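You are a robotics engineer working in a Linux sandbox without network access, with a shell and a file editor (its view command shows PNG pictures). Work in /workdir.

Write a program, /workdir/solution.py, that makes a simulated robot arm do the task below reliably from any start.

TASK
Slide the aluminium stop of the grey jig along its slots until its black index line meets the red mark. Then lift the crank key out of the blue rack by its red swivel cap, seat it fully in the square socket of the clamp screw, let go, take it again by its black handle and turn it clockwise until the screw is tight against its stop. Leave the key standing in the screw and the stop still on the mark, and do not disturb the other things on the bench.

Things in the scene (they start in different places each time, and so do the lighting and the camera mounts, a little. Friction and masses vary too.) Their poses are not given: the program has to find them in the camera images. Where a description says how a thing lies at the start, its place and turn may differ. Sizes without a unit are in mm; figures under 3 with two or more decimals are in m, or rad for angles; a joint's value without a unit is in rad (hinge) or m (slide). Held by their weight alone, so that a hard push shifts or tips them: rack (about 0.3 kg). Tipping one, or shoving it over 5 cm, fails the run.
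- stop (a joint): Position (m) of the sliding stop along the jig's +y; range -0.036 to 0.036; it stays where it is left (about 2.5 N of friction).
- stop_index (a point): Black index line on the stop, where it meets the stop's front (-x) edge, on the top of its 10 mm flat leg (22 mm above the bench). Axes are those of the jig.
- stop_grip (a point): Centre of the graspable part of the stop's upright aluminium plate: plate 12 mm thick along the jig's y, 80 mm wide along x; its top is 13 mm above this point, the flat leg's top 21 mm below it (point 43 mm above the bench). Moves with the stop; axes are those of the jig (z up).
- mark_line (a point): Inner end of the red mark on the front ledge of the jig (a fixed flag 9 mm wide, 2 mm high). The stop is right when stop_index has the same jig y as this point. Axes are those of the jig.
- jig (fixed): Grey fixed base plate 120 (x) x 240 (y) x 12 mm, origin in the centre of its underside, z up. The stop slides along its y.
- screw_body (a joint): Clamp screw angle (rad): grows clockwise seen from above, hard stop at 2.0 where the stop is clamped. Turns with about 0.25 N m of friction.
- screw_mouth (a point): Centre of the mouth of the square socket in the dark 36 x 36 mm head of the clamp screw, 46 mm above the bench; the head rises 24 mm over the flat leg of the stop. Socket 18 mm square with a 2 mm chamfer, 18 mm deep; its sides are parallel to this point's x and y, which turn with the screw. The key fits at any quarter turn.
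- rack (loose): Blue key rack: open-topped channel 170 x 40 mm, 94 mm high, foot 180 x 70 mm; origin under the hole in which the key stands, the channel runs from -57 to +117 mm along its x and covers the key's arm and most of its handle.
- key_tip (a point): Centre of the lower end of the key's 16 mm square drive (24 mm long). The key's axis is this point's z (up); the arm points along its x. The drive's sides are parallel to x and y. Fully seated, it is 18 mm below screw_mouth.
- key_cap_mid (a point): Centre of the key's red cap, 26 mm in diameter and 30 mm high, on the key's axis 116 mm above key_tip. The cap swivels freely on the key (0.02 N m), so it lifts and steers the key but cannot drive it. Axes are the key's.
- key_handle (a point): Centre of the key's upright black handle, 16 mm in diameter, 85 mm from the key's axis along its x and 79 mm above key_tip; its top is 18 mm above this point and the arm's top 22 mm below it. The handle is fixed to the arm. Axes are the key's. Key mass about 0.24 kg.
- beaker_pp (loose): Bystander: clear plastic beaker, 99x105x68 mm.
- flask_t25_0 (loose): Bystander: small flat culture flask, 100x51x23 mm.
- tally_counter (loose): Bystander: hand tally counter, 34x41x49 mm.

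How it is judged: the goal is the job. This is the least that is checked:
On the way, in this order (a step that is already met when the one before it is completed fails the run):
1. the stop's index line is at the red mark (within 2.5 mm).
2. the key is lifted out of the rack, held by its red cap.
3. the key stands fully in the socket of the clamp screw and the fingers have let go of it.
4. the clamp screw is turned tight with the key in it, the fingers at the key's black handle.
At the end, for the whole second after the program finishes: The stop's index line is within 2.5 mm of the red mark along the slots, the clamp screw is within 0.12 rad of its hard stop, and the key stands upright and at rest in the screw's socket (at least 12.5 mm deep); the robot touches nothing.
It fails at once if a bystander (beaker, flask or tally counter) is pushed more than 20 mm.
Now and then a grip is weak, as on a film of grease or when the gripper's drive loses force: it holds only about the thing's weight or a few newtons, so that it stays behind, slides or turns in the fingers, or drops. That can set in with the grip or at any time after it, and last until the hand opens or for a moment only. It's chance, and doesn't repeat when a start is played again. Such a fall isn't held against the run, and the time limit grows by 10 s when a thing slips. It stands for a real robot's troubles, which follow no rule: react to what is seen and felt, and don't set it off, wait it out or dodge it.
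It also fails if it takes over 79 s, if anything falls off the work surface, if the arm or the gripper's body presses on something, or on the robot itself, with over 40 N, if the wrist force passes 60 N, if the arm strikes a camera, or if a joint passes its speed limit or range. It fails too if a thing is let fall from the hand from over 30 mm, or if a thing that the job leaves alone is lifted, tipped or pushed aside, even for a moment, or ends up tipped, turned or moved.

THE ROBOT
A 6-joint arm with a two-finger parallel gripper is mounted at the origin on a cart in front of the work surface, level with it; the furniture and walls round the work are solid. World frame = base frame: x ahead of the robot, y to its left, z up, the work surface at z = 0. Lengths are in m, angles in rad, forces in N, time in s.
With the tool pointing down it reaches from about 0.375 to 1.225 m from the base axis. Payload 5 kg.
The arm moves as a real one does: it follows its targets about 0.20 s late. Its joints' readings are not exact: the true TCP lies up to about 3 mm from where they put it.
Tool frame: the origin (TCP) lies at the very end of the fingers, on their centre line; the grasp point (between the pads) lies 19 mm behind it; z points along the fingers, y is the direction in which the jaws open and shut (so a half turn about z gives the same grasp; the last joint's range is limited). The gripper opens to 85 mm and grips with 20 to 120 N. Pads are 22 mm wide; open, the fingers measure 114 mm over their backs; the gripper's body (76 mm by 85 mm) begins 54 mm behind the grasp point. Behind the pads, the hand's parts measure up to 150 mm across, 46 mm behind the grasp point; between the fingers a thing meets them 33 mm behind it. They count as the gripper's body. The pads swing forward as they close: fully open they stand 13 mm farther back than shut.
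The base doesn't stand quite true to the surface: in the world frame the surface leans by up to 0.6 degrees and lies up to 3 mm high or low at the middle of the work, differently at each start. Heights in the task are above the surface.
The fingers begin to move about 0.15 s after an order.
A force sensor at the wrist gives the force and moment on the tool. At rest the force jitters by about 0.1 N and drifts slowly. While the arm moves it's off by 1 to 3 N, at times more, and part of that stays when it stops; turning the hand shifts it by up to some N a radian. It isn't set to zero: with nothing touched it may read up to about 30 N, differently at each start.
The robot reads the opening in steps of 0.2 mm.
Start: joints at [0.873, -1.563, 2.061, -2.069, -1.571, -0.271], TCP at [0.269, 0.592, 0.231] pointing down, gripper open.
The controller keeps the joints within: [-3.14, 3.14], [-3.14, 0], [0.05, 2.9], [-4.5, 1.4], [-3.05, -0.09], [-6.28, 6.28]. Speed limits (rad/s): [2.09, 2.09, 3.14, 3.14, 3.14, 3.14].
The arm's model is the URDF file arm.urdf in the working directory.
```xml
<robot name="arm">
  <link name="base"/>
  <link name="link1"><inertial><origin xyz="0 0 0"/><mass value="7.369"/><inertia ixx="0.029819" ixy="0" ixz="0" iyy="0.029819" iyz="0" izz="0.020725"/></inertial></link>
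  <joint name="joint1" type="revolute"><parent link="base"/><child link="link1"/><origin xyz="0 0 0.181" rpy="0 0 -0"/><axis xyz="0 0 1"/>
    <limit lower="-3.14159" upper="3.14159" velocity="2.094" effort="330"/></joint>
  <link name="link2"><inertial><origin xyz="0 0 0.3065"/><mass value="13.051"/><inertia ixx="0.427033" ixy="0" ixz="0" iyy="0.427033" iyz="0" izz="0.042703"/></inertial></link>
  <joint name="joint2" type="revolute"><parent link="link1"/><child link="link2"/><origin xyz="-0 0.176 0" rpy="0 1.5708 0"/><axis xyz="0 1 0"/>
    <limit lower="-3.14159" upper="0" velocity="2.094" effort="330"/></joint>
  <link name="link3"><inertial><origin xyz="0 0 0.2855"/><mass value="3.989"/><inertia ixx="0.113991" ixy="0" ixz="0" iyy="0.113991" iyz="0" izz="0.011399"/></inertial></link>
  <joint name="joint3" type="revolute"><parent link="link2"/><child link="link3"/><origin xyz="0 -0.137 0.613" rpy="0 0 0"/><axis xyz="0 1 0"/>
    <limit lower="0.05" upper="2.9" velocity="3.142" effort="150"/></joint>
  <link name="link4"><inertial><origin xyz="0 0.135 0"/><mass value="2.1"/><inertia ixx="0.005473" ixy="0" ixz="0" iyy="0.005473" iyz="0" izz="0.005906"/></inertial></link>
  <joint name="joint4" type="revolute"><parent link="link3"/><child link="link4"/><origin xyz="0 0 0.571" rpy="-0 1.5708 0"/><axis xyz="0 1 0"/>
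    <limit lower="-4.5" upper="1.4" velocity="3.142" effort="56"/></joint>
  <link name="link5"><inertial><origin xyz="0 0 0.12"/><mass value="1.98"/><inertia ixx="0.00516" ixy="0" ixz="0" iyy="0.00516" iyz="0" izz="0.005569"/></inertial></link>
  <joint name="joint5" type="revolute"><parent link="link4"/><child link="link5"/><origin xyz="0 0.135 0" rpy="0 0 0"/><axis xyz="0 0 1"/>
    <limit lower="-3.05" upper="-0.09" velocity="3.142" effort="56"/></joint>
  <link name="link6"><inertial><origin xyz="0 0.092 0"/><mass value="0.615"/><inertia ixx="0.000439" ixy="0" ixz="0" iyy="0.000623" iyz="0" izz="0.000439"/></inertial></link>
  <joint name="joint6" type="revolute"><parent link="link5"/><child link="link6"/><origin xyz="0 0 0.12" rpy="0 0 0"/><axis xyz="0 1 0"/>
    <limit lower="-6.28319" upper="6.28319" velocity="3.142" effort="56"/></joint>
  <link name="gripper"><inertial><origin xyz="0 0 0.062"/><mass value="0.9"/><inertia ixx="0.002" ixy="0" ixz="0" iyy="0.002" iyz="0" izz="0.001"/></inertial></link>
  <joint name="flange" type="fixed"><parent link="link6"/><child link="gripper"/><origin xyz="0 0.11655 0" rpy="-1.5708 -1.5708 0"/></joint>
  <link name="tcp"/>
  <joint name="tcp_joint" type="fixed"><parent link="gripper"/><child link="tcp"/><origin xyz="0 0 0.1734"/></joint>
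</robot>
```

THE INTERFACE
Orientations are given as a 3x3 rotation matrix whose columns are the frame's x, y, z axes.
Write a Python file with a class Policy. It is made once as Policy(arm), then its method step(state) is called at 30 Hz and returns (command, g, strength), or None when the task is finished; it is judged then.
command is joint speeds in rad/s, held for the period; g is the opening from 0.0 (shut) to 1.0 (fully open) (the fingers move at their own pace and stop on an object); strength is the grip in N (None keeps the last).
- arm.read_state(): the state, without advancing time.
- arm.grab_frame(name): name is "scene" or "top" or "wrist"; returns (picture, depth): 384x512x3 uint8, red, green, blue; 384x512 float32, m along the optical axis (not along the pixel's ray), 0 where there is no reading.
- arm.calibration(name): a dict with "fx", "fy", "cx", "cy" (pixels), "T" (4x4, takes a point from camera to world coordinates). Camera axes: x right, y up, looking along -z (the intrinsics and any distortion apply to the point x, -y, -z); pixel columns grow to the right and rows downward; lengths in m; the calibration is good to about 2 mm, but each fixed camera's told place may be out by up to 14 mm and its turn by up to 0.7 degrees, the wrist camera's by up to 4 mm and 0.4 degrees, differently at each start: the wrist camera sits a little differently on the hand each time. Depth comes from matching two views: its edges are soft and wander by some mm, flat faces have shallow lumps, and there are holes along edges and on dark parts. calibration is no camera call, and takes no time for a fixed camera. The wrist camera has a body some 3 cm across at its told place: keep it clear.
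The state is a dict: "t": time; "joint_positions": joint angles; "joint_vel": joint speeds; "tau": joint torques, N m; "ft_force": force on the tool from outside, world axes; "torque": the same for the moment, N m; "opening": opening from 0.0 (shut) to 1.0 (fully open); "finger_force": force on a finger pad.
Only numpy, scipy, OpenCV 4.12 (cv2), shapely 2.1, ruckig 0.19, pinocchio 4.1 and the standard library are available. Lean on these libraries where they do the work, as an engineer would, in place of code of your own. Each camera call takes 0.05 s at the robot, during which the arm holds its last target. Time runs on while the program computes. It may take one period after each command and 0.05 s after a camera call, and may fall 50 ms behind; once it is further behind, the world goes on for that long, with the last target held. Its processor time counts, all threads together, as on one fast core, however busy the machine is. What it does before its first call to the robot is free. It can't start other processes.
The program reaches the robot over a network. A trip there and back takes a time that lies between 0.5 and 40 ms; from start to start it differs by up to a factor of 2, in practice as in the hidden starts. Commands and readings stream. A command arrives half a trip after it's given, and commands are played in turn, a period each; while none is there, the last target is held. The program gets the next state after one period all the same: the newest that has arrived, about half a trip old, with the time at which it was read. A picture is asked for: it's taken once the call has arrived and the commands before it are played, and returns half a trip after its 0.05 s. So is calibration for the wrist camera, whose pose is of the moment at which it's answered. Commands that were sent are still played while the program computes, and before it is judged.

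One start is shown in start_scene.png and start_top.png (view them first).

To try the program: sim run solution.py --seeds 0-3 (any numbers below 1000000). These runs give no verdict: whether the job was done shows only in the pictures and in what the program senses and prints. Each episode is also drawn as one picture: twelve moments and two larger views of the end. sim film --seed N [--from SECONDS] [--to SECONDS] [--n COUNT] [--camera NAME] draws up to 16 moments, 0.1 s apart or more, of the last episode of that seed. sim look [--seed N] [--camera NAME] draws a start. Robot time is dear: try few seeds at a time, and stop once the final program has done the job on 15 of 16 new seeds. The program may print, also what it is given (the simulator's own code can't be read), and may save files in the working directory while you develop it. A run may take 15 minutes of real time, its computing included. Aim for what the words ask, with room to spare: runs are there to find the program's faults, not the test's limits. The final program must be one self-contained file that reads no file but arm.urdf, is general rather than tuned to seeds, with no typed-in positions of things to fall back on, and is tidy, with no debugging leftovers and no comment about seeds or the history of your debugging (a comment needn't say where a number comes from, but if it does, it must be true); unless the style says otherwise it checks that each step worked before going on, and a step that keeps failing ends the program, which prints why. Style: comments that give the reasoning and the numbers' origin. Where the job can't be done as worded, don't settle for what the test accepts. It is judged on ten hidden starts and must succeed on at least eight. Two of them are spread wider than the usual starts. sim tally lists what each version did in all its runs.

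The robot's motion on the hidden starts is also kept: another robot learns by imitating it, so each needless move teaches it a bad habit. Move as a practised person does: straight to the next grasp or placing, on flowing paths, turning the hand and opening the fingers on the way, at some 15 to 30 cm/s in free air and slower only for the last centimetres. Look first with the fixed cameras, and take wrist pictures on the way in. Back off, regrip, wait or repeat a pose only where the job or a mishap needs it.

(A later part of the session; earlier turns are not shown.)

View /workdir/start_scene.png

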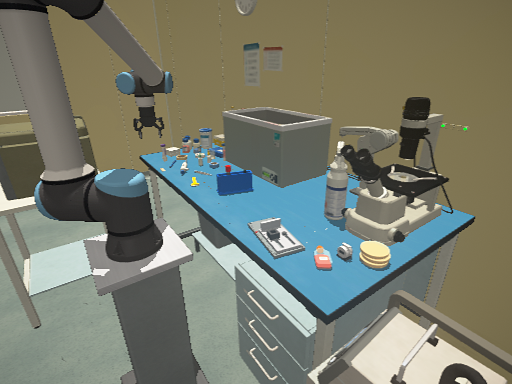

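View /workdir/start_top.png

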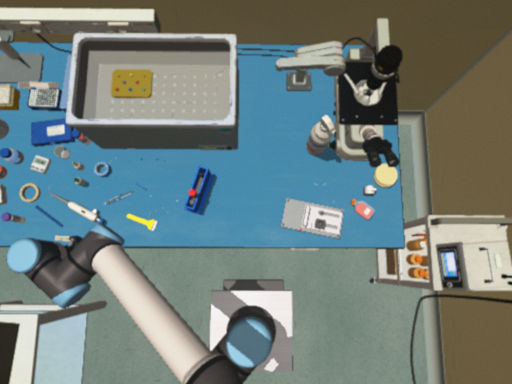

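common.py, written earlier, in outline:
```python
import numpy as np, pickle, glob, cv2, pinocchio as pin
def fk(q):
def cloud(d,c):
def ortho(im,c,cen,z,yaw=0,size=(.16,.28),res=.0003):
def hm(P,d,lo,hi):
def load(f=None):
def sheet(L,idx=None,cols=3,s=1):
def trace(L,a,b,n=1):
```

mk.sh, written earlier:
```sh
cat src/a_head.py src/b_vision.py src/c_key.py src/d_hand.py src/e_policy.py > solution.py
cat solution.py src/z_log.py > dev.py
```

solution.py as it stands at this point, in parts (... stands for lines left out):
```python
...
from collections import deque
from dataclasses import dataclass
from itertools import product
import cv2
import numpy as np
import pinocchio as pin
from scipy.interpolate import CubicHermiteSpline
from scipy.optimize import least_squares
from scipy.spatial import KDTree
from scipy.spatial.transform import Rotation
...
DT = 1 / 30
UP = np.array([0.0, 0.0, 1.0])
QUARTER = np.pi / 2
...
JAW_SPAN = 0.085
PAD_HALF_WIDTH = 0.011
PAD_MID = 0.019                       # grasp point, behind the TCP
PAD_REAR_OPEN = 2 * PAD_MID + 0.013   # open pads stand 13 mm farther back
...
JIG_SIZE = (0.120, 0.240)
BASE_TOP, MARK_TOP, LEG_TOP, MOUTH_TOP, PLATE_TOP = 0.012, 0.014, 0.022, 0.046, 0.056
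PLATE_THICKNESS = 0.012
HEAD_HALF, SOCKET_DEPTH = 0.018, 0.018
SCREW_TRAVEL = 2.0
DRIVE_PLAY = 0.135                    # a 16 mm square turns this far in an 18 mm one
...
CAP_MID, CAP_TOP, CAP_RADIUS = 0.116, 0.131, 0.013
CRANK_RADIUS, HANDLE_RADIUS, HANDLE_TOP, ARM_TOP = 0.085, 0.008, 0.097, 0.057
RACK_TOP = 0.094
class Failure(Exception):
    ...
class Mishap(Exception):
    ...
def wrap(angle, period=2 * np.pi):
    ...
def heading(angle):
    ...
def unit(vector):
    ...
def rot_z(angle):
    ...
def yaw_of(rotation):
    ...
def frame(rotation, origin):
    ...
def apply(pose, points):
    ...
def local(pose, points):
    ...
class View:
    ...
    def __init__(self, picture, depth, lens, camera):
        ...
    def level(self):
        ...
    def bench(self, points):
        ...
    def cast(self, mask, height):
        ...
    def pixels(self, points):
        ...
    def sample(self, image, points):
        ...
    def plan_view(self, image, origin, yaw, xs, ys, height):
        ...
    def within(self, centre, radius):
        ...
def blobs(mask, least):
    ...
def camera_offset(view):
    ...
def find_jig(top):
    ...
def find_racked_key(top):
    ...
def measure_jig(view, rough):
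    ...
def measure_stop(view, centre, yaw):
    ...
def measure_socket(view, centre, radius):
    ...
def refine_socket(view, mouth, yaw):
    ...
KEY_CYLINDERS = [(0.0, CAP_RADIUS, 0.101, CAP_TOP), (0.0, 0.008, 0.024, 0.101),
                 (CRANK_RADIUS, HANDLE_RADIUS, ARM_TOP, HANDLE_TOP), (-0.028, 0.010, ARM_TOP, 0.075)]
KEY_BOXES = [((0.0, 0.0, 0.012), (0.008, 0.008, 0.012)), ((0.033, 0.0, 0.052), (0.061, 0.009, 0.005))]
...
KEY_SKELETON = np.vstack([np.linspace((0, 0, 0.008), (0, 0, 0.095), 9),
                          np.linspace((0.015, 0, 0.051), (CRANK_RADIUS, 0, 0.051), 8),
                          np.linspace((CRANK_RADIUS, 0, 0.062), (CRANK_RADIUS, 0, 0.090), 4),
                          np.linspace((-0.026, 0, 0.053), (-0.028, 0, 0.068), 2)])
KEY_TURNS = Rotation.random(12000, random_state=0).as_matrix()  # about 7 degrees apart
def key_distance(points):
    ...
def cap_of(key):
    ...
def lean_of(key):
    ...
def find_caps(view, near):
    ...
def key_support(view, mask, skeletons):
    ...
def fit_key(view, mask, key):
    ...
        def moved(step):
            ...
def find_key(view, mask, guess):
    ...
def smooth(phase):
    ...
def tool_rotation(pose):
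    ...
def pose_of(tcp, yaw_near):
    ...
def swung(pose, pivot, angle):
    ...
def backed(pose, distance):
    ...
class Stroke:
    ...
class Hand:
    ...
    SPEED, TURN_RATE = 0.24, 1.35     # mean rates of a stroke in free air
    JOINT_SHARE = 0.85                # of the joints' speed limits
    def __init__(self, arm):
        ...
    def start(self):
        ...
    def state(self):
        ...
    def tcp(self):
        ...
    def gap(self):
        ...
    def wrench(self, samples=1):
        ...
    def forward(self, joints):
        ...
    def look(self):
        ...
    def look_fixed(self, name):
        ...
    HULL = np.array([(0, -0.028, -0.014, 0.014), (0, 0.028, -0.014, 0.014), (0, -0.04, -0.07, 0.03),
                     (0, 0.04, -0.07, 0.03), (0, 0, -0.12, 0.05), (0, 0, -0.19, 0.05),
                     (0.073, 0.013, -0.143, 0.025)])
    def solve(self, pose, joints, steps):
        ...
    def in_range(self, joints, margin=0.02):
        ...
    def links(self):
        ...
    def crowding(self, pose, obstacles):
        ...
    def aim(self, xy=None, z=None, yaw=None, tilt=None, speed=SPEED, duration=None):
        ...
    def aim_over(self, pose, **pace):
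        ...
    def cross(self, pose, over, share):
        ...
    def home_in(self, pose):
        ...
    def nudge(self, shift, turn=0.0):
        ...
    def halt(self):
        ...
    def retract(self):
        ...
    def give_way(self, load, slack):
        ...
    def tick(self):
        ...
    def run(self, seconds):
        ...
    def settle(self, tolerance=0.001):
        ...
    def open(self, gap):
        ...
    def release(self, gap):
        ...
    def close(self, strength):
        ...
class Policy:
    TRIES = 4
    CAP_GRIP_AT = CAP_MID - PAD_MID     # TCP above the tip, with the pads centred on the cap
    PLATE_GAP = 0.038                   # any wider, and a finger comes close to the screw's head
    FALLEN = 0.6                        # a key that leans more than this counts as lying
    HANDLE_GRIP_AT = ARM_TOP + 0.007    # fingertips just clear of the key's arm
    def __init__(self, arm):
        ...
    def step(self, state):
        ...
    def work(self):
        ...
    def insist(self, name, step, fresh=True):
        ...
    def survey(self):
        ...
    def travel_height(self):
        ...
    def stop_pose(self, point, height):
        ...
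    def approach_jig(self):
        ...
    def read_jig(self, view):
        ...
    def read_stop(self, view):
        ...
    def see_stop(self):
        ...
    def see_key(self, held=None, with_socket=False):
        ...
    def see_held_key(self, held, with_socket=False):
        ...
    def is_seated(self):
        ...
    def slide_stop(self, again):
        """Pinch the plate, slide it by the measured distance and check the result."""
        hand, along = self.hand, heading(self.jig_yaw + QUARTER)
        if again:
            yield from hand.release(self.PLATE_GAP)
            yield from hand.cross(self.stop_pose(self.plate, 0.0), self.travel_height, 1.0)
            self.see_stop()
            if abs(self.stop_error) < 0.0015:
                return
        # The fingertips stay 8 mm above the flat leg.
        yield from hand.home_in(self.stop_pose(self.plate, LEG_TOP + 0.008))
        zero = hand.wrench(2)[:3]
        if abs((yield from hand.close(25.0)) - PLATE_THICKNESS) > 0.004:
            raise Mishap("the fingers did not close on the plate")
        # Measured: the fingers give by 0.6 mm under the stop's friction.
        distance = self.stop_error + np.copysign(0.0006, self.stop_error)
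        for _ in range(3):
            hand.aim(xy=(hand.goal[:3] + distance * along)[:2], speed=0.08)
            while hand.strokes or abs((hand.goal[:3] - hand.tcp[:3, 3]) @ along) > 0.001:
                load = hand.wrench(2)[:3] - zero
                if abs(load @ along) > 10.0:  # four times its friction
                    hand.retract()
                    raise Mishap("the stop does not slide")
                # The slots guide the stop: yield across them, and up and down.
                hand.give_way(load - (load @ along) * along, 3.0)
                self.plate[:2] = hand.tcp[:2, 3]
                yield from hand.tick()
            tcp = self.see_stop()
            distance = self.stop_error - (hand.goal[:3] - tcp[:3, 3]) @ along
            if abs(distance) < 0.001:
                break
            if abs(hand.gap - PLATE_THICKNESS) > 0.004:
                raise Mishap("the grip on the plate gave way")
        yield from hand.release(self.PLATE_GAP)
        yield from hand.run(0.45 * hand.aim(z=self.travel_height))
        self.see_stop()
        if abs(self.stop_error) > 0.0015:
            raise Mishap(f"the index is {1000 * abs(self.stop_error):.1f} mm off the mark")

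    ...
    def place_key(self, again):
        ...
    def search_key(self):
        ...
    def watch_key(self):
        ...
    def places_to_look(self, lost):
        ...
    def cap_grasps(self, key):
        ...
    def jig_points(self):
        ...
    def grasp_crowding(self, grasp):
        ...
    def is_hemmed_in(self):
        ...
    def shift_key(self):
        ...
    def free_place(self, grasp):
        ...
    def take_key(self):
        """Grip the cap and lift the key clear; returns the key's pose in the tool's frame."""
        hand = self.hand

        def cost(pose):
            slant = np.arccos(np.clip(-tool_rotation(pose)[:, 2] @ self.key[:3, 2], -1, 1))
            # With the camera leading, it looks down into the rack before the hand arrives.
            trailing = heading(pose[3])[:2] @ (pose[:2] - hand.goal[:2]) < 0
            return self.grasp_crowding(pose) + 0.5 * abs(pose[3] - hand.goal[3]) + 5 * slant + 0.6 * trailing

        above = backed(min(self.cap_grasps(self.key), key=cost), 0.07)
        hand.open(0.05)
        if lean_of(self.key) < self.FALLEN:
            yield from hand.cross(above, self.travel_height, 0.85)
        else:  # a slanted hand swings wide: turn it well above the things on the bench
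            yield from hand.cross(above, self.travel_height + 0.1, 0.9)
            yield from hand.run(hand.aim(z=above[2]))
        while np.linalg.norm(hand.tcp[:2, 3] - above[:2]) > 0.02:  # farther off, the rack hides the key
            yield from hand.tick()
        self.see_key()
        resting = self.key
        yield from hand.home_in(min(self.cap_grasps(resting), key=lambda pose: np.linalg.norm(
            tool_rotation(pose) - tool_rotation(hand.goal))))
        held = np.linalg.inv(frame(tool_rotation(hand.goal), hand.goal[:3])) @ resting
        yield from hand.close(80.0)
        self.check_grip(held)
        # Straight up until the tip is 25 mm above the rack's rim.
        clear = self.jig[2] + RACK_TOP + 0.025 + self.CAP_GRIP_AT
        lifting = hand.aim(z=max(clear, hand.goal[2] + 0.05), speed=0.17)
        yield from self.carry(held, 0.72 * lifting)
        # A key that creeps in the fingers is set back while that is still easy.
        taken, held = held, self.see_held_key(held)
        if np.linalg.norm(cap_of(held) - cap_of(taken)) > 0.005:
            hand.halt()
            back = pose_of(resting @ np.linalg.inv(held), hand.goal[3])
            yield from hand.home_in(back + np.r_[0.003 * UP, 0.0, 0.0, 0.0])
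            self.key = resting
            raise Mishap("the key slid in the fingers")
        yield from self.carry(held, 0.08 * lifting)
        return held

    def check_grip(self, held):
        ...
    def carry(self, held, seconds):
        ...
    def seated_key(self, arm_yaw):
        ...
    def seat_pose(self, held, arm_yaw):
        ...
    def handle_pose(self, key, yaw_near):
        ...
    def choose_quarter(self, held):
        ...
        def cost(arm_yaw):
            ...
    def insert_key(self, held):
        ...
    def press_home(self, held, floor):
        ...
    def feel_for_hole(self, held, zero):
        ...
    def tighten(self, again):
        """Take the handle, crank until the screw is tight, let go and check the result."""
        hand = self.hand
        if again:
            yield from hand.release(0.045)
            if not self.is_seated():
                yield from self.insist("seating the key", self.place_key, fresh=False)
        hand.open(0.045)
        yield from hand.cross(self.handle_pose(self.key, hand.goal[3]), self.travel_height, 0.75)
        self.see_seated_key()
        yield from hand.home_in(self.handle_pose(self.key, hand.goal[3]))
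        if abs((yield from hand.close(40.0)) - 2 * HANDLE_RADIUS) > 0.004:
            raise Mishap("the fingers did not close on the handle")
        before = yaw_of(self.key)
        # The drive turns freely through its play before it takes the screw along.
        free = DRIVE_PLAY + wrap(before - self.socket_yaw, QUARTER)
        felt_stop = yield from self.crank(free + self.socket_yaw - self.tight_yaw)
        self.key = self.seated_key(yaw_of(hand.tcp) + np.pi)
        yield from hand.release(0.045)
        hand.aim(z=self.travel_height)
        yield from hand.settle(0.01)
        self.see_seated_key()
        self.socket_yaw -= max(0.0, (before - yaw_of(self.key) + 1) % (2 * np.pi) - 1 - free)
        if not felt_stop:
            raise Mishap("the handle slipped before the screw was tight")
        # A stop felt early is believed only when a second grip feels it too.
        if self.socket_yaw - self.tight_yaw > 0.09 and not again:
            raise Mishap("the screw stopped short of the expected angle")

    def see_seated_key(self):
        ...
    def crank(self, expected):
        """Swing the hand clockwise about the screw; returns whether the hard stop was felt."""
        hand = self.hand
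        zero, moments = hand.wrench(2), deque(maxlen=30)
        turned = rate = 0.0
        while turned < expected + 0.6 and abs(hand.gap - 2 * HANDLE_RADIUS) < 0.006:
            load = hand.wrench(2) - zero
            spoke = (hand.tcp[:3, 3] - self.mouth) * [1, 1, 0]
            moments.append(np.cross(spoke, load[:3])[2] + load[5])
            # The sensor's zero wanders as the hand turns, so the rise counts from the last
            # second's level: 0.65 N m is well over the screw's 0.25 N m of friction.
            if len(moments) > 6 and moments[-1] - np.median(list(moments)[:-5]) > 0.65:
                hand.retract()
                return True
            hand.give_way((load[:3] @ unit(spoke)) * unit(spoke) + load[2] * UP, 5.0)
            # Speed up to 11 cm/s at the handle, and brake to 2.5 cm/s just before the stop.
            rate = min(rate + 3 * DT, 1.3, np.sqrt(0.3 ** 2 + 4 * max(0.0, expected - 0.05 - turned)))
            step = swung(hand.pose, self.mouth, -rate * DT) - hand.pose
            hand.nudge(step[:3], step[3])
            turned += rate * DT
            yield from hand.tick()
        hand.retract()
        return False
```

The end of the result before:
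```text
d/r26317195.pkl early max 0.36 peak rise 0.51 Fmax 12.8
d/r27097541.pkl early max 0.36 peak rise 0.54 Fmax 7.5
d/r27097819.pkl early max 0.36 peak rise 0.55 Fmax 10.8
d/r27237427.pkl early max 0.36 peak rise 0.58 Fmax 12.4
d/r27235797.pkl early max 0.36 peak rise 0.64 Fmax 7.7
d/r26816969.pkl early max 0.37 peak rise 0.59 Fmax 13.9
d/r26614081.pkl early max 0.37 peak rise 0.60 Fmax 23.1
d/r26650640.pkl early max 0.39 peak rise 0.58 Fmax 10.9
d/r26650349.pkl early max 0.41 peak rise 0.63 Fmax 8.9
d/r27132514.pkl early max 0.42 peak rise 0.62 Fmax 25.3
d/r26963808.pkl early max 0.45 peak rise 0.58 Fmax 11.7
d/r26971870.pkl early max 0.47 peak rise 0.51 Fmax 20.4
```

```bash
cd /workdir; python3 -c "
from common import *
L=load('d/r26614081.pkl'); trace(L,17.2,21,4)"
```

```text
17.25 [580.1 140.   99.2] [ 0.1  0.  -4.5] 2.838 [1.8 7.  4.1] [-0.05 -0.09  0.18] 45.0 0
17.38 [580.1 140.   96.1] [ 0.1  0.  -1.3] 2.838 [2.1 6.8 4.7] [-0.05 -0.12  0.17] 45.0 0
17.52 [580.2 140.   95.1] [ 0.   0.  -0.4] 2.838 [2.2 7.  4.3] [-0.05 -0.11  0.17] 29.4 0
17.65 [580.2 140.   94.9] [-0.   0.  -0.1] 2.838 [2.  6.7 5. ] [-0.07 -0.06  0.18] 14.8 40
17.78 [580.3 139.9  94.8] [-0.9 -2.6 -0.1] 2.805 [2.1 7.  5.3] [-0.06 -0.06  0.18] 14.8 40
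17.92 [579.8 138.5  94.8] [-3.3 -8.1 -0.1] 2.718 [2.7 6.8 5. ] [ 0.03 -0.09  0.17] 14.8 40
18.05 [578.  134.   94.8] [ -7.2 -14.2  -0. ] 2.578 [2.1 7.7 4.9] [0.16 0.1  0.19] 14.8 40
18.18 [573.9 125.9  94.8] [-12.2 -17.9  -0. ] 2.405 [2.3 9.5 4.8] [ 0.7  -0.2   0.31] 14.8 40
18.32 [567.1 115.3  94.9] [-16.3 -17.5  -0.1] 2.231 [2.4 8.2 5.1] [ 0.36 -0.55  0.37] 14.8 40
18.45 [557.9 104.7  95.1] [-19.6 -14.9  -0.3] 2.058 [3.5 6.6 6. ] [-0.11 -0.85  0.41] 14.8 41
18.58 [546.7  95.4  95.2] [-22.2 -11.4  -0.5] 1.885 [4.6 5.6 5.9] [-0.69 -0.99  0.47] 14.8 41
18.72 [534.1  88.   95.4] [-24.1  -7.4  -0.6] 1.711 [5.5 3.6 7.2] [-1.42 -1.03  0.49] 14.8 41
18.85 [520.3  83.   95.5] [-25.2  -3.1  -0.8] 1.538 [ 4.9 -0.   8.5] [-2.35 -0.89  0.52] 14.8 41
18.98 [505.9  80.4  95.7] [-25.5   1.2  -0.8] 1.365 [ 3.6 -4.3 11.7] [-3.41 -0.45  0.52] 14.8 41
19.12 [491.2  80.2  95.8] [-25.1   5.4  -0.8] 1.192 [ 0.1 -8.  14.7] [-4.52  0.29  0.53] 14.8 41
19.25 [476.7  82.6  95.9] [-22.2   8.3  -0.7] 1.044 [ -2.5 -11.1  18.2] [-5.37  1.31  0.51] 14.8 42
19.38 [463.6  86.8  96. ] [-17.3   9.1  -0.5] 0.933 [ -5.1 -10.2  19.2] [-5.19  2.05  0.45] 14.8 42
19.52 [453.2  91.8  96. ] [-12.1   7.8  -0.2] 0.859 [-5.7 -5.3 16.8] [-3.92  1.95  0.36] 14.8 42
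19.65 [445.8  96.4  96. ] [-7.5  5.5 -0. ] 0.816 [-1.5  1.7 10.6] [-2.05  0.85  0.27] 14.8 41
19.78 [441.1  99.9  96. ] [-5.4  4.5 -0.1] 0.776 [2.6 6.9 4.3] [-0.69 -0.35  0.2 ] 14.8 40
19.92 [437.9 102.7  96. ] [-4.6  4.3 -0.1] 0.736 [4.8 8.1 2. ] [-0.21 -0.85  0.19] 14.8 40
20.05 [435.2 105.3  96. ] [-4.2  4.3 -0.1] 0.696 [5.4 8.5 1.2] [-0.11 -1.03  0.17] 14.8 40
20.18 [432.9 107.8  96.1] [-4.1  4.5 -0.2] 0.656 [7.3 6.8 0.9] [-0.81 -1.62  0.24] 14.8 40
20.32 [430.9 110.3  96.3] [-4.2  4.9 -0.4] 0.616 [10.4  4.2  0. ] [-1.74 -2.49  0.31] 14.8 40
20.45 [429.6 112.1  96.5] [ 0.8 -1.2 -0.1] 0.673 [9.6 3.5 0.5] [-1.95 -2.41  0.35] 14.8 41
20.58 [430.1 111.5  96.4] [ 0.3 -0.6  0.9] 0.673 [2.9 7.5 4.1] [-0.42 -0.41  0.05] 25.5 1
20.72 [430.2 111.1  97. ] [ 0.3 -0.2 16.9] 0.673 [1.8 7.7 3.6] [-0.32  0.04  0.04] 44.4 0
20.85 [430.2 111.  105.8] [ 0.3 -0.1 41.2] 0.673 [1.8 7.4 2.6] [-0.32  0.06  0.06] 45.0 0
20.98 [430.8 110.9 128.5] [-0.3  0.1 45.6] 0.673 [1.9 7.4 4.6] [-0.32  0.03  0.05] 45.0 0
```

```bash
cd /workdir; python3 - <<'E'
def rep(a,b,cnt=1):
    global s
    assert s.count(a)>=1,a
    s=s.replace(a,b)
s=open('src/e_policy.py').read()
a=s.index("        before = yaw_of(self.key)\n"); b=s.index("        if not felt_stop:")
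s=s[:a]+'''        key_yaw, socket_yaw = yaw_of(self.key), self.socket_yaw
        # The drive turns freely through its play before it takes the screw along.
        free = DRIVE_PLAY + wrap(key_yaw - socket_yaw, QUARTER)

        def follow_key():
            turned = wrap(key_yaw - yaw_of(self.key) - QUARTER) + QUARTER
            self.socket_yaw = socket_yaw - max(0.0, turned - free)

        felt_stop = yield from self.crank(free + socket_yaw - self.tight_yaw)
        self.key = self.seated_key(yaw_of(hand.tcp) + np.pi)
        follow_key()
        yield from hand.release(0.045)
        hand.aim(z=self.travel_height)
        yield from hand.settle(0.01)
        self.see_seated_key()
        follow_key()
'''+s[b:]
rep('''            # second's level: 0.65 N m is well over the screw's 0.25 N m of friction.
            if len(moments) > 6 and moments[-1] - np.median(list(moments)[:-5]) > 0.65:''','''            # second's level. Measured: friction and noise make it rise by up to 0.5 N m.
            limit = 0.7 if turned > expected - 0.2 else 1.0
            if len(moments) > 6 and moments[-1] - np.median(list(moments)[:-5]) > limit:''')
rep('''            # Speed up to 11 cm/s at the handle, and brake to 2.5 cm/s just before the stop.
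            rate = min(rate + 3 * DT, 1.3, np.sqrt(0.3 ** 2 + 4 * max(0.0, expected - 0.05 - turned)))
            step = swung(hand.pose, self.mouth, -rate * DT) - hand.pose
            hand.nudge(step[:3], step[3])
''','''            # Speed up to 10 cm/s at the handle, and brake to 2.5 cm/s just before the stop.
            last_rate = rate
            rate = min(rate + 3 * DT, 1.2, np.sqrt(0.3 ** 2 + 4 * max(0.0, expected - 0.05 - turned)))
            step = swung(hand.pose, self.mouth, -rate * DT) - hand.pose
            # The arm's smoothing (about 0.13 s, measured) cuts the circle: widen it to match.
            widening = spoke * 0.13 ** 2 * (rate ** 2 - last_rate ** 2) / 2
            hand.nudge(step[:3] + widening, step[3])
''')
rep('''            yield from hand.cross(above, self.travel_height, 0.85)''','''            yield from hand.cross(above, self.travel_height, 0.75)''')
rep('''        while np.linalg.norm(hand.tcp[:2, 3] - above[:2]) > 0.02:  # farther off, the rack hides the key
            yield from hand.tick()
''','''        # The rack's wall hides the key unless the camera looks down into the channel.
        while np.linalg.norm(hand.tcp[:2, 3] + 0.015 * heading(above[3])[:2] - above[:2]) > 0.027:
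            yield from hand.tick()
''')
rep("        yield from self.carry(held, 0.08 * lifting)\n","        yield from hand.tick()\n")
rep("self.carry(held, 0.72 * lifting)","self.carry(held, 0.7 * lifting)")
open('src/e_policy.py','w').write(s)
E
sh mk.sh; awk 'length>110{print FILENAME": "FNR": "length}' solution.py; sed -n '/^# -* the job/,$p' solution.py
```

```text
solution.py: 150: 112
solution.py: 570: 111
solution.py: 855: 112
solution.py: 993: 112
solution.py: 1030: 113
solution.py: 1140: 119
# ----------------------------------------------------------------- the job

class Policy:
    TRIES = 4
    CAP_GRIP_AT = CAP_MID - PAD_MID     # TCP above the tip, with the pads centred on the cap
    PLATE_GAP = 0.038                   # any wider, and a finger comes close to the screw's head
    FALLEN = 0.6                        # a key that leans more than this counts as lying
    HANDLE_GRIP_AT = ARM_TOP + 0.007    # fingertips just clear of the key's arm

    def __init__(self, arm):
        self.hand = Hand(arm)
        self.job = self.work()
        self.top = self.top_error = None    # the first top picture, and how far off it proved
        self.obstacles = None           # points of the things that stand on the bench
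        self.jig = self.jig_yaw = None  # centre of the jig's underside
        self.plate = None               # centre of the top of the stop's plate
        self.stop_error = None          # how far the stop has still to go along the jig's +y
        self.stop_suspect = False       # a falling key may have knocked it
        self.mouth = None               # centre of the socket's mouth
        self.socket_yaw = None
        self.tight_yaw = None           # socket_yaw once the screw is at its hard stop
        self.key = None                 # 4x4 pose, as last seen or carried

    def step(self, state):
        self.hand.states.append(state)
        try:
            return next(self.job, None)
        except Failure as failure:
            print(f"Stopped: {failure}.")
            return None

    def work(self):
        self.hand.start()
        self.survey()
        yield from self.approach_jig()
        yield from self.insist("setting the stop", self.slide_stop)
        yield from self.insist("seating the key", self.place_key)
        if self.stop_suspect:
            yield from self.insist("checking the stop", self.slide_stop, fresh=False)
        yield from self.insist("tightening the screw", self.tighten)
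        print(f"Done: index {1000 * abs(self.stop_error):.1f} mm from the mark, key "
              f"{1000 * (self.mouth[2] - self.key[2, 3]):.1f} mm deep and leaning "
              f"{np.degrees(lean_of(self.key)):.1f} degrees, screw about "
              f"{abs(self.socket_yaw - self.tight_yaw):.2f} rad from its stop.")

    def insist(self, name, step, fresh=True):
        """Run a step until it works; after a mishap the step first looks at how things stand."""
        for attempt in range(self.TRIES):
            try:
                return (yield from step(again=attempt > 0 or not fresh))
            except Mishap as mishap:
                print(f"{self.hand.state['t']:.1f} s, {name}: {mishap}.")
                self.hand.halt()
        raise Failure(f"{name} failed {self.TRIES} times")

    # Finding things.

    def survey(self):
        """Rough places of jig and key, and the tall things to keep the hand away from."""
        top = self.top = self.hand.look_fixed("top")
        self.jig, self.jig_yaw = find_jig(top)
        self.jig[2] = 0.0  # the bench's told height is better than this camera's
        self.key = find_racked_key(top)
        # The jig itself does not count. The erosion drops the depth picture's smeared rims.
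        least = np.where(top.within(self.jig, 0.14), 0.065, 0.03)
        tall = np.uint8((top.height > least) & (top.height < 0.8))
        tall = (cv2.erode(tall, np.ones((2, 2), np.uint8)) > 0) & ~top.within(self.key[:3, 3], 0.026)
        points = np.c_[top.points[..., :2][tall], top.height[tall]]
        # One point per 2 cm cube, near the work only, and none on the robot itself.
        points = points[np.unique(np.rint(points / 0.02) @ [1e6, 1e3, 1], return_index=True)[1]]
        points = points[np.linalg.norm(points[:, :2] - self.jig[:2], axis=1) < 0.7]
        self.obstacles = points[KDTree(self.hand.links()).query(points)[0] > 0.16]

    @property
    def travel_height(self):
        """At this height the fingers clear the key's cap by 2 cm, in the rack or in the screw."""
        return self.jig[2] + MOUTH_TOP - SOCKET_DEPTH + CAP_TOP + 0.02

    def stop_pose(self, point, height):
        """Jaws along the slots, camera at the jig's front where it sees index and mark."""
        yaw = self.hand.goal[3] + wrap(self.jig_yaw + np.pi - self.hand.goal[3])
        return np.r_[point[:2], self.jig[2] + height, yaw, 0.0, 0.0]

    def approach_jig(self):
        """Come in over the stop, and measure stop and screw on the way."""
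        hand, rough = self.hand, self.jig
        hand.open(self.PLATE_GAP)
        # The plate travels on the jig's +y half.
        above = self.stop_pose(rough + 0.04 * heading(self.jig_yaw + QUARTER), 0.0)
        above[3] = self.jig_yaw + np.pi
        left = yield from hand.cross(above, self.travel_height, 0.72)
        hand.aim(z=0.125, duration=left + 0.55)
        yield from hand.run(0.35 * left)
        # A first picture corrects the aim; the measurement waits until the sideways motion is over.
        if self.read_jig(hand.look()[0]):
            hand.aim_over(self.stop_pose(self.plate, 0.0), duration=0.65 * left + 0.1)
        yield from hand.run(0.65 * left + 0.1)
        for _ in range(self.TRIES):
            view, _ = hand.look()
            socket = self.read_jig(view) and measure_socket(view, self.jig, JIG_SIZE[1] / 2)
            if socket:
                break
            hand.aim(xy=self.jig[:2], z=hand.goal[2] + 0.04)  # a wider view
            yield from hand.settle()
        else:
            raise Failure("the wrist camera cannot make out the jig, its stop and its screw")
        self.mouth, yaw = socket
        # Measured: the head is square to the jig at screw angle 0, and starts less than a
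        # quarter turn from there. This only says where to slow down; the stop is found by feel.
        self.socket_yaw = self.jig_yaw - 0.6 + wrap(yaw - self.jig_yaw + 0.6, QUARTER)
        self.tight_yaw = self.jig_yaw - SCREW_TRAVEL
        # The top camera's error at the jig holds nearly as well for the things round it.
        self.top_error = self.jig - rough
        self.key[:3, 3] += self.top_error
        self.obstacles += self.top_error

    def read_jig(self, view):
        jig = measure_jig(view, self.jig)
        if jig:
            self.jig, self.jig_yaw = jig
        return jig and self.read_stop(view)

    def read_stop(self, view):
        reading = measure_stop(view, self.jig, self.jig_yaw)
        if reading:
            self.plate, self.stop_error = reading
        return reading is not None

    def see_stop(self):
        """Measure the stop in a wrist picture; returns the tool's pose at that moment."""
        view, tcp = self.hand.look()
        if not self.read_stop(view):
            raise Mishap("the index line or the mark is not in view")
        return tcp

    def see_key(self, held=None, with_socket=False):
        """Find the key in a wrist picture; returns its pose in the tool's frame.

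        The search starts from held, its pose in the hand, or else from where it was last.
        """
        view, tcp = self.hand.look()
        x, y, z = cv2.split(cv2.transform(view.points, np.linalg.inv(tcp)[:3]))
        beside = np.abs(y) - self.hand.gap / 2
        fingers = (z < 0.003) & (np.abs(x) < 0.02) & (beside > -0.001) & (beside < 0.03)
        x, y, _ = cv2.split(cv2.transform(view.points, np.linalg.inv(frame(rot_z(self.jig_yaw), self.jig))[:3]))
        jig = (np.abs(x) < JIG_SIZE[0] / 2) & (np.abs(y) < JIG_SIZE[1] / 2) & (view.height < LEG_TOP + 0.003)
        head = view.within(self.mouth, 0.027) & (view.height < MOUTH_TOP + 0.003)
        mask = (view.height > 0.005) & ~(view.blue | fingers | jig | head)
        key = find_key(view, mask, self.key if held is None else tcp @ held)
        if key is None:
            raise Mishap("the key is not in view")
        self.key = key
        # Key and socket come from the one picture, so that the camera's errors cancel.
        self.mouth[2] = view.bench(self.mouth) + MOUTH_TOP
        if with_socket:
            self.mouth, self.socket_yaw = refine_socket(view, self.mouth, self.socket_yaw)
        return np.linalg.inv(tcp) @ key

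    def see_held_key(self, held, with_socket=False):
        """Where the key is in the hand now: it may have slid, tipped or swivelled."""
        try:
            return self.see_key(held, with_socket)
        except Mishap:  # a poor picture is no reason to let go of a key that the fingers feel
            self.check_grip(held)
            return held

    def is_seated(self):
        """Whether the key, as last seen, stands on the socket's floor (to within 3 mm)."""
        offset = self.key[:3, 3] - self.mouth
        return (np.hypot(*offset[:2]) < 0.007 and offset[2] < 0.003 - SOCKET_DEPTH
                and lean_of(self.key) < 0.15)

    # Step 1: the stop.

    def slide_stop(self, again):
        """Pinch the plate, slide it by the measured distance and check the result."""
        hand, along = self.hand, heading(self.jig_yaw + QUARTER)
        if again:
            yield from hand.release(self.PLATE_GAP)
            yield from hand.cross(self.stop_pose(self.plate, 0.0), self.travel_height, 1.0)
            self.see_stop()
            if abs(self.stop_error) < 0.0015:
                return
        # The fingertips stay 8 mm above the flat leg.
        yield from hand.home_in(self.stop_pose(self.plate, LEG_TOP + 0.008))
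        zero = hand.wrench(2)[:3]
        if abs((yield from hand.close(25.0)) - PLATE_THICKNESS) > 0.004:
            raise Mishap("the fingers did not close on the plate")
        # Measured: the fingers give by 0.6 mm under the stop's friction.
        distance = self.stop_error + np.copysign(0.0006, self.stop_error)
        for _ in range(3):
            hand.aim(xy=(hand.goal[:3] + distance * along)[:2], speed=0.08)
            while hand.strokes or abs((hand.goal[:3] - hand.tcp[:3, 3]) @ along) > 0.001:
                load = hand.wrench(2)[:3] - zero
                if abs(load @ along) > 10.0:  # four times its friction
                    hand.retract()
                    raise Mishap("the stop does not slide")
                # The slots guide the stop: yield across them, and up and down.
                hand.give_way(load - (load @ along) * along, 3.0)
                self.plate[:2] = hand.tcp[:2, 3]
                yield from hand.tick()
            tcp = self.see_stop()
            distance = self.stop_error - (hand.goal[:3] - tcp[:3, 3]) @ along
            if abs(distance) < 0.001:
                break
            if abs(hand.gap - PLATE_THICKNESS) > 0.004:
                raise Mishap("the grip on the plate gave way")
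        yield from hand.release(self.PLATE_GAP)
        yield from hand.run(0.45 * hand.aim(z=self.travel_height))
        self.see_stop()
        if abs(self.stop_error) > 0.0015:
            raise Mishap(f"the index is {1000 * abs(self.stop_error):.1f} mm off the mark")

    # Step 2: the key into the socket.

    def place_key(self, again):
        if again:
            yield from self.search_key()
            if self.is_seated():
                return
            if self.is_hemmed_in():
                yield from self.shift_key()
                yield from self.search_key()
                if self.is_hemmed_in():
                    raise Mishap("there is no room to take the fallen key by its cap")
        held = yield from self.take_key()
        yield from self.insert_key(held)

    def search_key(self):
        """After a mishap: let go, rise, and find where the key has got to."""
        hand, lost = self.hand, cap_of(self.key)
        yield from hand.release(0.06)
        hand.aim(z=max(hand.goal[2], self.travel_height + 0.05))
        yield from hand.settle(0.02)
        for place in self.places_to_look(lost):
            # The fingers hide part of the picture; its clear half is on the camera's side.
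            above = np.r_[(place - 0.02 * heading(hand.goal[3]))[:2], hand.goal[2:4], 0.0, 0.0]
            if np.linalg.norm(above[:2] - hand.goal[:2]) > 0.04 or np.linalg.norm(hand.goal[4:]) > 0.2:
                hand.aim_over(above)
                yield from hand.settle(0.01)
            try:
                yield from self.watch_key()
            except Mishap:
                continue
            self.stop_suspect |= not self.is_seated() and np.linalg.norm((lost - self.plate)[:2]) < 0.15
            return
        raise Mishap("no camera finds the key")

    def watch_key(self):
        """Look until two pictures agree: a fallen key may still be rolling."""
        self.see_key()
        for _ in range(8):
            before = apply(self.key, KEY_SKELETON)
            yield from self.hand.run(0.2)
            self.see_key()
            if np.abs(apply(self.key, KEY_SKELETON) - before).max() < 0.004:
                return

    def places_to_look(self, lost):
        """Below where the key was lost, then wherever a fixed camera sees something like its cap."""
        yield lost
        for camera in ("scene", "top"):
            for cap in find_caps(self.hand.look_fixed(camera), lost)[:2]:
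                if np.linalg.norm((cap - lost)[:2]) < 0.3 and -0.03 < cap[2] < 0.2:
                    yield cap

    def cap_grasps(self, key):
        """Ways to hold the cap, as poses.

        A standing key is taken end on with the jaws along its arm: the camera
        then sees the whole crank side on. A fallen key is taken slantwise from
        its cap's end, which halves the hand's lean once the key is upright.
        """
        axis, yaw_near = key[:3, 2], self.hand.goal[3]
        if lean_of(key) < self.FALLEN:
            axis = UP if lean_of(key) < 0.05 else axis  # so little is not worth tilting for
            point = cap_of(key) - PAD_MID * axis
            ways = [(side * unit(np.cross(key[:3, 1], axis)), -axis) for side in (1, -1)]
        else:
            # The slanted pads' lower corners then stay 3 mm above what the cap lies on.
            point = cap_of(key) - 0.004 * axis - 0.002 * UP
            outward = unit(axis * [1, 1, 0])
            ways = [(np.cross(UP, outward), -np.cos(lean) * UP - np.sin(lean) * outward) for lean in (0.8, 0.6)]
            yaw_near = np.clip(yaw_near, -2.0, 2.0)  # keeps the last joint within its range
        return [pose_of(frame(np.c_[np.cross(jaws, fingers), jaws, fingers], point), yaw_near)
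                for jaws, fingers in ways]

    def jig_points(self):
        """The jig as obstacle points: a slab as high as the stop's leg, the plate and the head."""
        x, y = (grid.ravel() for grid in np.mgrid[-0.06:0.061:0.01, -0.12:0.121:0.01])
        points = self.jig + np.c_[x, y, np.full_like(x, LEG_TOP)] @ rot_z(self.jig_yaw).T
        points[np.abs((points - self.plate) @ heading(self.jig_yaw + QUARTER)) < 0.011, 2] = self.plate[2]
        points[np.linalg.norm((points - self.mouth)[:, :2], axis=1) < 0.026, 2] = self.mouth[2]
< truncated lines 300-315 >
...       hand, slab, options = self.hand, self.jig_points(), []
        # Its drive, its cap and its arm: where, which way the part runs, and how wide it is.
        for spot, runs, width in (((0, 0, 0.022), 2, 0.016), ((0, 0, CAP_MID), 2, 2 * CAP_RADIUS),
                                  ((0.05, 0, 0.052), 0, 0.010)):
            point = apply(self.key, np.array(spot)) - 0.005 * UP
            if np.linalg.norm((slab - point)[:, :2], axis=1).min() < 0.035:
                point[2] = max(point[2], self.jig[2] + LEG_TOP + 0.002)
                if point[2] > apply(self.key, np.array(spot))[2]:
                    continue  # the jig keeps the fingertips from getting round this part
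            for side in (1, -1):
                jaws = side * unit(np.cross(UP, self.key[:3, runs]))
                pose = pose_of(frame(np.c_[np.cross(jaws, -UP), jaws, -UP], point), np.clip(hand.goal[3], -2, 2))
                options.append((self.grasp_crowding(pose) + 0.5 * abs(pose[3] - hand.goal[3]), width, pose))
        cost, width, grasp = min(options, key=lambda option: option[0], default=(np.inf, None, None))
        if cost > 15:
            raise Failure("the key has fallen where the fingers cannot reach it")
        place, key = self.free_place(grasp)
        hand.open(width + 0.016)
        yield from hand.cross(grasp, self.travel_height, 0.9)
        yield from hand.home_in(grasp)
        if (yield from hand.close(80.0)) < width / 2:
            raise Mishap("the fingers missed the fallen key")
        yield from hand.cross(place, self.travel_height, 1.0)
        yield from hand.home_in(place)
        yield from hand.run(0.2)
        self.key = key

    def free_place(self, grasp):
        """Poses of hand and key after the least move that lays the key on bare, open bench."""
        top = self.top
        bare = cv2.medianBlur(np.uint8(top.blue & ~top.rack_blue & (top.height < 0.025)), 3)
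        room = cv2.distanceTransform(bare, cv2.DIST_L2, 3) * top.depth / np.float32(top.lens["fx"])
        fall = self.jig[2] + 0.011 - apply(self.key, KEY_SKELETON)[:, 2].min()
        steps = np.arange(-0.27, 0.28, 0.03)
        moves = product(np.radians(np.arange(-180, 181, 45)), steps, steps)
        for turn, *shift in sorted(moves, key=lambda move: 0.04 * abs(move[0]) + np.hypot(*move[1:])):
            place = grasp + np.r_[shift, fall, turn, 0.0, 0.0]
            key = frame(rot_z(turn), place[:3] - rot_z(turn) @ grasp[:3]) @ self.key
            footprint = apply(key, KEY_SKELETON) * [1, 1, 0] - self.top_error
            if (top.sample(room, footprint).min() > 0.02 and self.grasp_crowding(self.cap_grasps(key)[0]) < 4
                    and self.grasp_crowding(place) < 4):
                return place, key
        raise Failure("there is no free place to lay the fallen key")

    def take_key(self):
        """Grip the cap and lift the key clear; returns the key's pose in the tool's frame."""
        hand = self.hand

        def cost(pose):
            slant = np.arccos(np.clip(-tool_rotation(pose)[:, 2] @ self.key[:3, 2], -1, 1))
            # With the camera leading, it looks down into the rack before the hand arrives.
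            trailing = heading(pose[3])[:2] @ (pose[:2] - hand.goal[:2]) < 0
            return self.grasp_crowding(pose) + 0.5 * abs(pose[3] - hand.goal[3]) + 5 * slant + 0.6 * trailing

        above = backed(min(self.cap_grasps(self.key), key=cost), 0.07)
        hand.open(0.05)
        if lean_of(self.key) < self.FALLEN:
            yield from hand.cross(above, self.travel_height, 0.75)
        else:  # a slanted hand swings wide: turn it well above the things on the bench
            yield from hand.cross(above, self.travel_height + 0.1, 0.9)
            yield from hand.run(hand.aim(z=above[2]))
        # The rack's wall hides the key unless the camera looks down into the channel.
        while np.linalg.norm(hand.tcp[:2, 3] + 0.015 * heading(above[3])[:2] - above[:2]) > 0.027:
            yield from hand.tick()
        self.see_key()
        resting = self.key
        yield from hand.home_in(min(self.cap_grasps(resting), key=lambda pose: np.linalg.norm(
            tool_rotation(pose) - tool_rotation(hand.goal))))
        held = np.linalg.inv(frame(tool_rotation(hand.goal), hand.goal[:3])) @ resting
        yield from hand.close(80.0)
        self.check_grip(held)
        # Straight up until the tip is 25 mm above the rack's rim.
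        clear = self.jig[2] + RACK_TOP + 0.025 + self.CAP_GRIP_AT
        lifting = hand.aim(z=max(clear, hand.goal[2] + 0.05), speed=0.17)
        yield from self.carry(held, 0.7 * lifting)
        # A key that creeps in the fingers is set back while that is still easy.
        taken, held = held, self.see_held_key(held)
        if np.linalg.norm(cap_of(held) - cap_of(taken)) > 0.005:
            hand.halt()
            back = pose_of(resting @ np.linalg.inv(held), hand.goal[3])
            yield from hand.home_in(back + np.r_[0.003 * UP, 0.0, 0.0, 0.0])
            self.key = resting
            raise Mishap("the key slid in the fingers")
        yield from hand.tick()
        return held

    def check_grip(self, held):
        """The cap must fill the jaws; while it does, the key goes with the hand."""
        if abs(self.hand.gap - 2 * CAP_RADIUS) > 0.005:
            raise Mishap("the cap is not between the fingers")
        self.key = self.hand.tcp @ held

    def carry(self, held, seconds):
        for _ in range(round(seconds / DT)):
            self.check_grip(held)
            yield from self.hand.tick()

    def seated_key(self, arm_yaw):
        return frame(rot_z(arm_yaw), self.mouth - SOCKET_DEPTH * UP)

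    def seat_pose(self, held, arm_yaw):
        """The hand's pose with the key on the socket's floor and its arm at arm_yaw."""
        pose = pose_of(self.seated_key(arm_yaw) @ np.linalg.inv(held), self.hand.goal[3])
        # Measured by touching the socket's walls: the pictures alone aim half a millimetre short.
        pose[:3] += 0.0005 * heading(pose[3])
        return pose

    def handle_pose(self, key, yaw_near):
        """Jaws across the crank's arm, so that a pad pushes the handle; camera over the cap."""
        point = apply(key, np.array([CRANK_RADIUS, 0.0, self.HANDLE_GRIP_AT]))
        return np.r_[point, yaw_near + wrap(yaw_of(key) + np.pi - yaw_near), 0.0, 0.0]

    def choose_quarter(self, held):
        """Of the four ways the key fits, the least turn that leaves room for the whole crank."""
        hand = self.hand
        near = self.obstacles[np.linalg.norm(self.obstacles[:, :2] - self.mouth[:2], axis=1) < 0.45]
        turns = np.linspace(0, self.socket_yaw - self.tight_yaw + 2 * DRIVE_PLAY, 5)

        def cost(arm_yaw):
            seat = self.seat_pose(held, arm_yaw)
            start = self.handle_pose(self.seated_key(arm_yaw), seat[3])
            poses = [seat] + [np.r_[pose[:2], hand.goal[2], pose[3:]] for pose in np.linspace(hand.goal, seat, 4)[1:3]]
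            poses += [swung(start, self.mouth, -turn) for turn in turns]
            over_plate = self.stop_suspect and np.sin(arm_yaw - self.jig_yaw) > 0.5
            return (max(hand.crowding(pose, near) for pose in poses) + abs(seat[3] - hand.goal[3])
                    + 10 * over_plate)

        return min(self.socket_yaw + QUARTER * np.arange(4), key=cost)

    def insert_key(self, held):
        """Carry the key over, lower it into the socket by feel, check it and let go."""
        hand = self.hand
        arm_yaw = self.choose_quarter(held)
        seat = self.seat_pose(held, arm_yaw)
        across = hand.aim_over(seat)
        yield from self.carry(held, 0.7 * across)
        hand.aim(z=seat[2] + SOCKET_DEPTH + 0.025, duration=0.3 * across + 0.55)
        yield from self.carry(held, 0.3 * across + 0.1)
        for _ in range(self.TRIES):
            held = self.see_held_key(held, with_socket=True)
            arm_yaw += wrap(self.socket_yaw - arm_yaw, QUARTER)
            seat = self.seat_pose(held, arm_yaw)
            lining = hand.aim_over(seat, speed=0.1)
            sinking = hand.aim(z=seat[2] + SOCKET_DEPTH + 0.003, duration=max(lining + 0.2, 0.7))
            yield from self.carry(held, sinking - 0.1)
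            yield from self.press_home(held, seat[2])
            held = self.see_held_key(held)
            if self.is_seated():
                yield from hand.release(0.045)
                return
            print(f"{hand.state['t']:.1f} s: the key did not go in; looking again.")
            # Stand back, away from the camera, so that the key does not hide the socket.
            yield from self.carry(held, 0.7 * hand.aim(z=hand.goal[2] + 0.05))
            yield from self.carry(held, 0.3 + hand.aim(xy=(seat[:3] - 0.035 * heading(seat[3]))[:2]))
            socket = measure_socket(hand.look()[0], self.mouth, 0.035)
            if socket:
                turn = wrap(socket[1] - arm_yaw, QUARTER)
                self.mouth, self.socket_yaw, arm_yaw = socket[0], self.socket_yaw + turn, arm_yaw + turn
        raise Failure("the key does not go into the socket")

    def press_home(self, held, floor):
        """Lower the key until it bears on the socket's floor, or on a rim that it cannot leave."""
        hand = self.hand
        zero = hand.wrench(6)[:3]
        while hand.goal[2] > floor - 0.005:
            self.check_grip(held)
            load = hand.wrench()[:3] - zero
            if load[2] > 4.0:  # well above the key's 2.4 N weight
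                # The target runs ahead of the arm: take that lead back at once.
                hand.nudge(UP * max(0.0, hand.tcp[2, 3] - 0.0003 - hand.pose[2]))
                on_rim = abs(hand.tcp[2, 3] - floor - SOCKET_DEPTH) < 0.004
                yield from self.carry(held, 0.1)
                if not (on_rim and (yield from self.feel_for_hole(held, zero))):
                    return
            else:
                hand.give_way(load * [1, 1, 0], 2.0)
                # Slowly at the floor and at the rim, where contact may come.
                speed = np.interp(hand.goal[2] - floor, [0.001, 0.005, 0.011, 0.015],
                                  [0.012, 0.035, 0.035, 0.018])
                hand.nudge(-speed * DT * UP)
                yield from hand.tick()

    def feel_for_hole(self, held, zero):
        """Slide the tip over the rim in a spiral under 4 N; returns whether it dropped in.

        Measured: the chamfer does not draw in a drive that is 1.6 mm off. The
        spiral's 1.3 mm pitch is less than the hole's 2 mm of play.
        """
        hand = self.hand
        print(f"{hand.state['t']:.1f} s: the key is on the socket's rim; feeling for the hole.")
        rim, angle, offset = hand.tcp[2, 3], 0.0, np.zeros(3)
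        while np.linalg.norm(offset) < 0.0035:
            self.check_grip(held)
            if hand.tcp[2, 3] < rim - 0.001:
                hand.retract()
                return True
            load = (hand.wrench(2)[:3] - zero)[2]
            if load > 1.5:  # once the load is gone the tip is over the hole: only sink
                angle += 0.006 * DT / max(np.linalg.norm(offset), 0.001)  # 6 mm/s along the spiral
            step = 0.0013 * angle / (2 * np.pi) * heading(angle) - offset
            offset += step
            hand.nudge(step + np.clip(0.0005 * (load - 4.0), -0.002, 0.002) * DT * UP)
            yield from hand.tick()
        return False

    # Step 3: the screw.

    def tighten(self, again):
        """Take the handle, crank until the screw is tight, let go and check the result."""
        hand = self.hand
        if again:
            yield from hand.release(0.045)
            if not self.is_seated():
                yield from self.insist("seating the key", self.place_key, fresh=False)
        hand.open(0.045)
        yield from hand.cross(self.handle_pose(self.key, hand.goal[3]), self.travel_height, 0.75)
        self.see_seated_key()
        yield from hand.home_in(self.handle_pose(self.key, hand.goal[3]))
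        if abs((yield from hand.close(40.0)) - 2 * HANDLE_RADIUS) > 0.004:
            raise Mishap("the fingers did not close on the handle")
        key_yaw, socket_yaw = yaw_of(self.key), self.socket_yaw
        # The drive turns freely through its play before it takes the screw along.
        free = DRIVE_PLAY + wrap(key_yaw - socket_yaw, QUARTER)

        def follow_key():
            turned = wrap(key_yaw - yaw_of(self.key) - QUARTER) + QUARTER
            self.socket_yaw = socket_yaw - max(0.0, turned - free)

        felt_stop = yield from self.crank(free + socket_yaw - self.tight_yaw)
        self.key = self.seated_key(yaw_of(hand.tcp) + np.pi)
        follow_key()
        yield from hand.release(0.045)
        hand.aim(z=self.travel_height)
        yield from hand.settle(0.01)
        self.see_seated_key()
        follow_key()
        if not felt_stop:
            raise Mishap("the handle slipped before the screw was tight")
        # A stop felt early is believed only when a second grip feels it too.
        if self.socket_yaw - self.tight_yaw > 0.09 and not again:
            raise Mishap("the screw stopped short of the expected angle")

    def see_seated_key(self):
        self.see_key()
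        if not self.is_seated():
            raise Mishap("the key does not stand in the socket")

    def crank(self, expected):
        """Swing the hand clockwise about the screw; returns whether the hard stop was felt."""
        hand = self.hand
        zero, moments = hand.wrench(2), deque(maxlen=30)
        turned = rate = 0.0
        while turned < expected + 0.6 and abs(hand.gap - 2 * HANDLE_RADIUS) < 0.006:
            load = hand.wrench(2) - zero
            spoke = (hand.tcp[:3, 3] - self.mouth) * [1, 1, 0]
            moments.append(np.cross(spoke, load[:3])[2] + load[5])
            # The sensor's zero wanders as the hand turns, so the rise counts from the last
            # second's level. Measured: friction and noise make it rise by up to 0.5 N m.
            limit = 0.7 if turned > expected - 0.2 else 1.0
            if len(moments) > 6 and moments[-1] - np.median(list(moments)[:-5]) > limit:
                hand.retract()
                return True
            hand.give_way((load[:3] @ unit(spoke)) * unit(spoke) + load[2] * UP, 5.0)
            # Speed up to 10 cm/s at the handle, and brake to 2.5 cm/s just before the stop.
            last_rate = rate
            rate = min(rate + 3 * DT, 1.2, np.sqrt(0.3 ** 2 + 4 * max(0.0, expected - 0.05 - turned)))
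            step = swung(hand.pose, self.mouth, -rate * DT) - hand.pose
            # The arm's smoothing (about 0.13 s, measured) cuts the circle: widen it to match.
            widening = spoke * 0.13 ** 2 * (rate ** 2 - last_rate ** 2) / 2
            hand.nudge(step[:3] + widening, step[3])
            turned += rate * DT
            yield from hand.tick()
        hand.retract()
        return False
```

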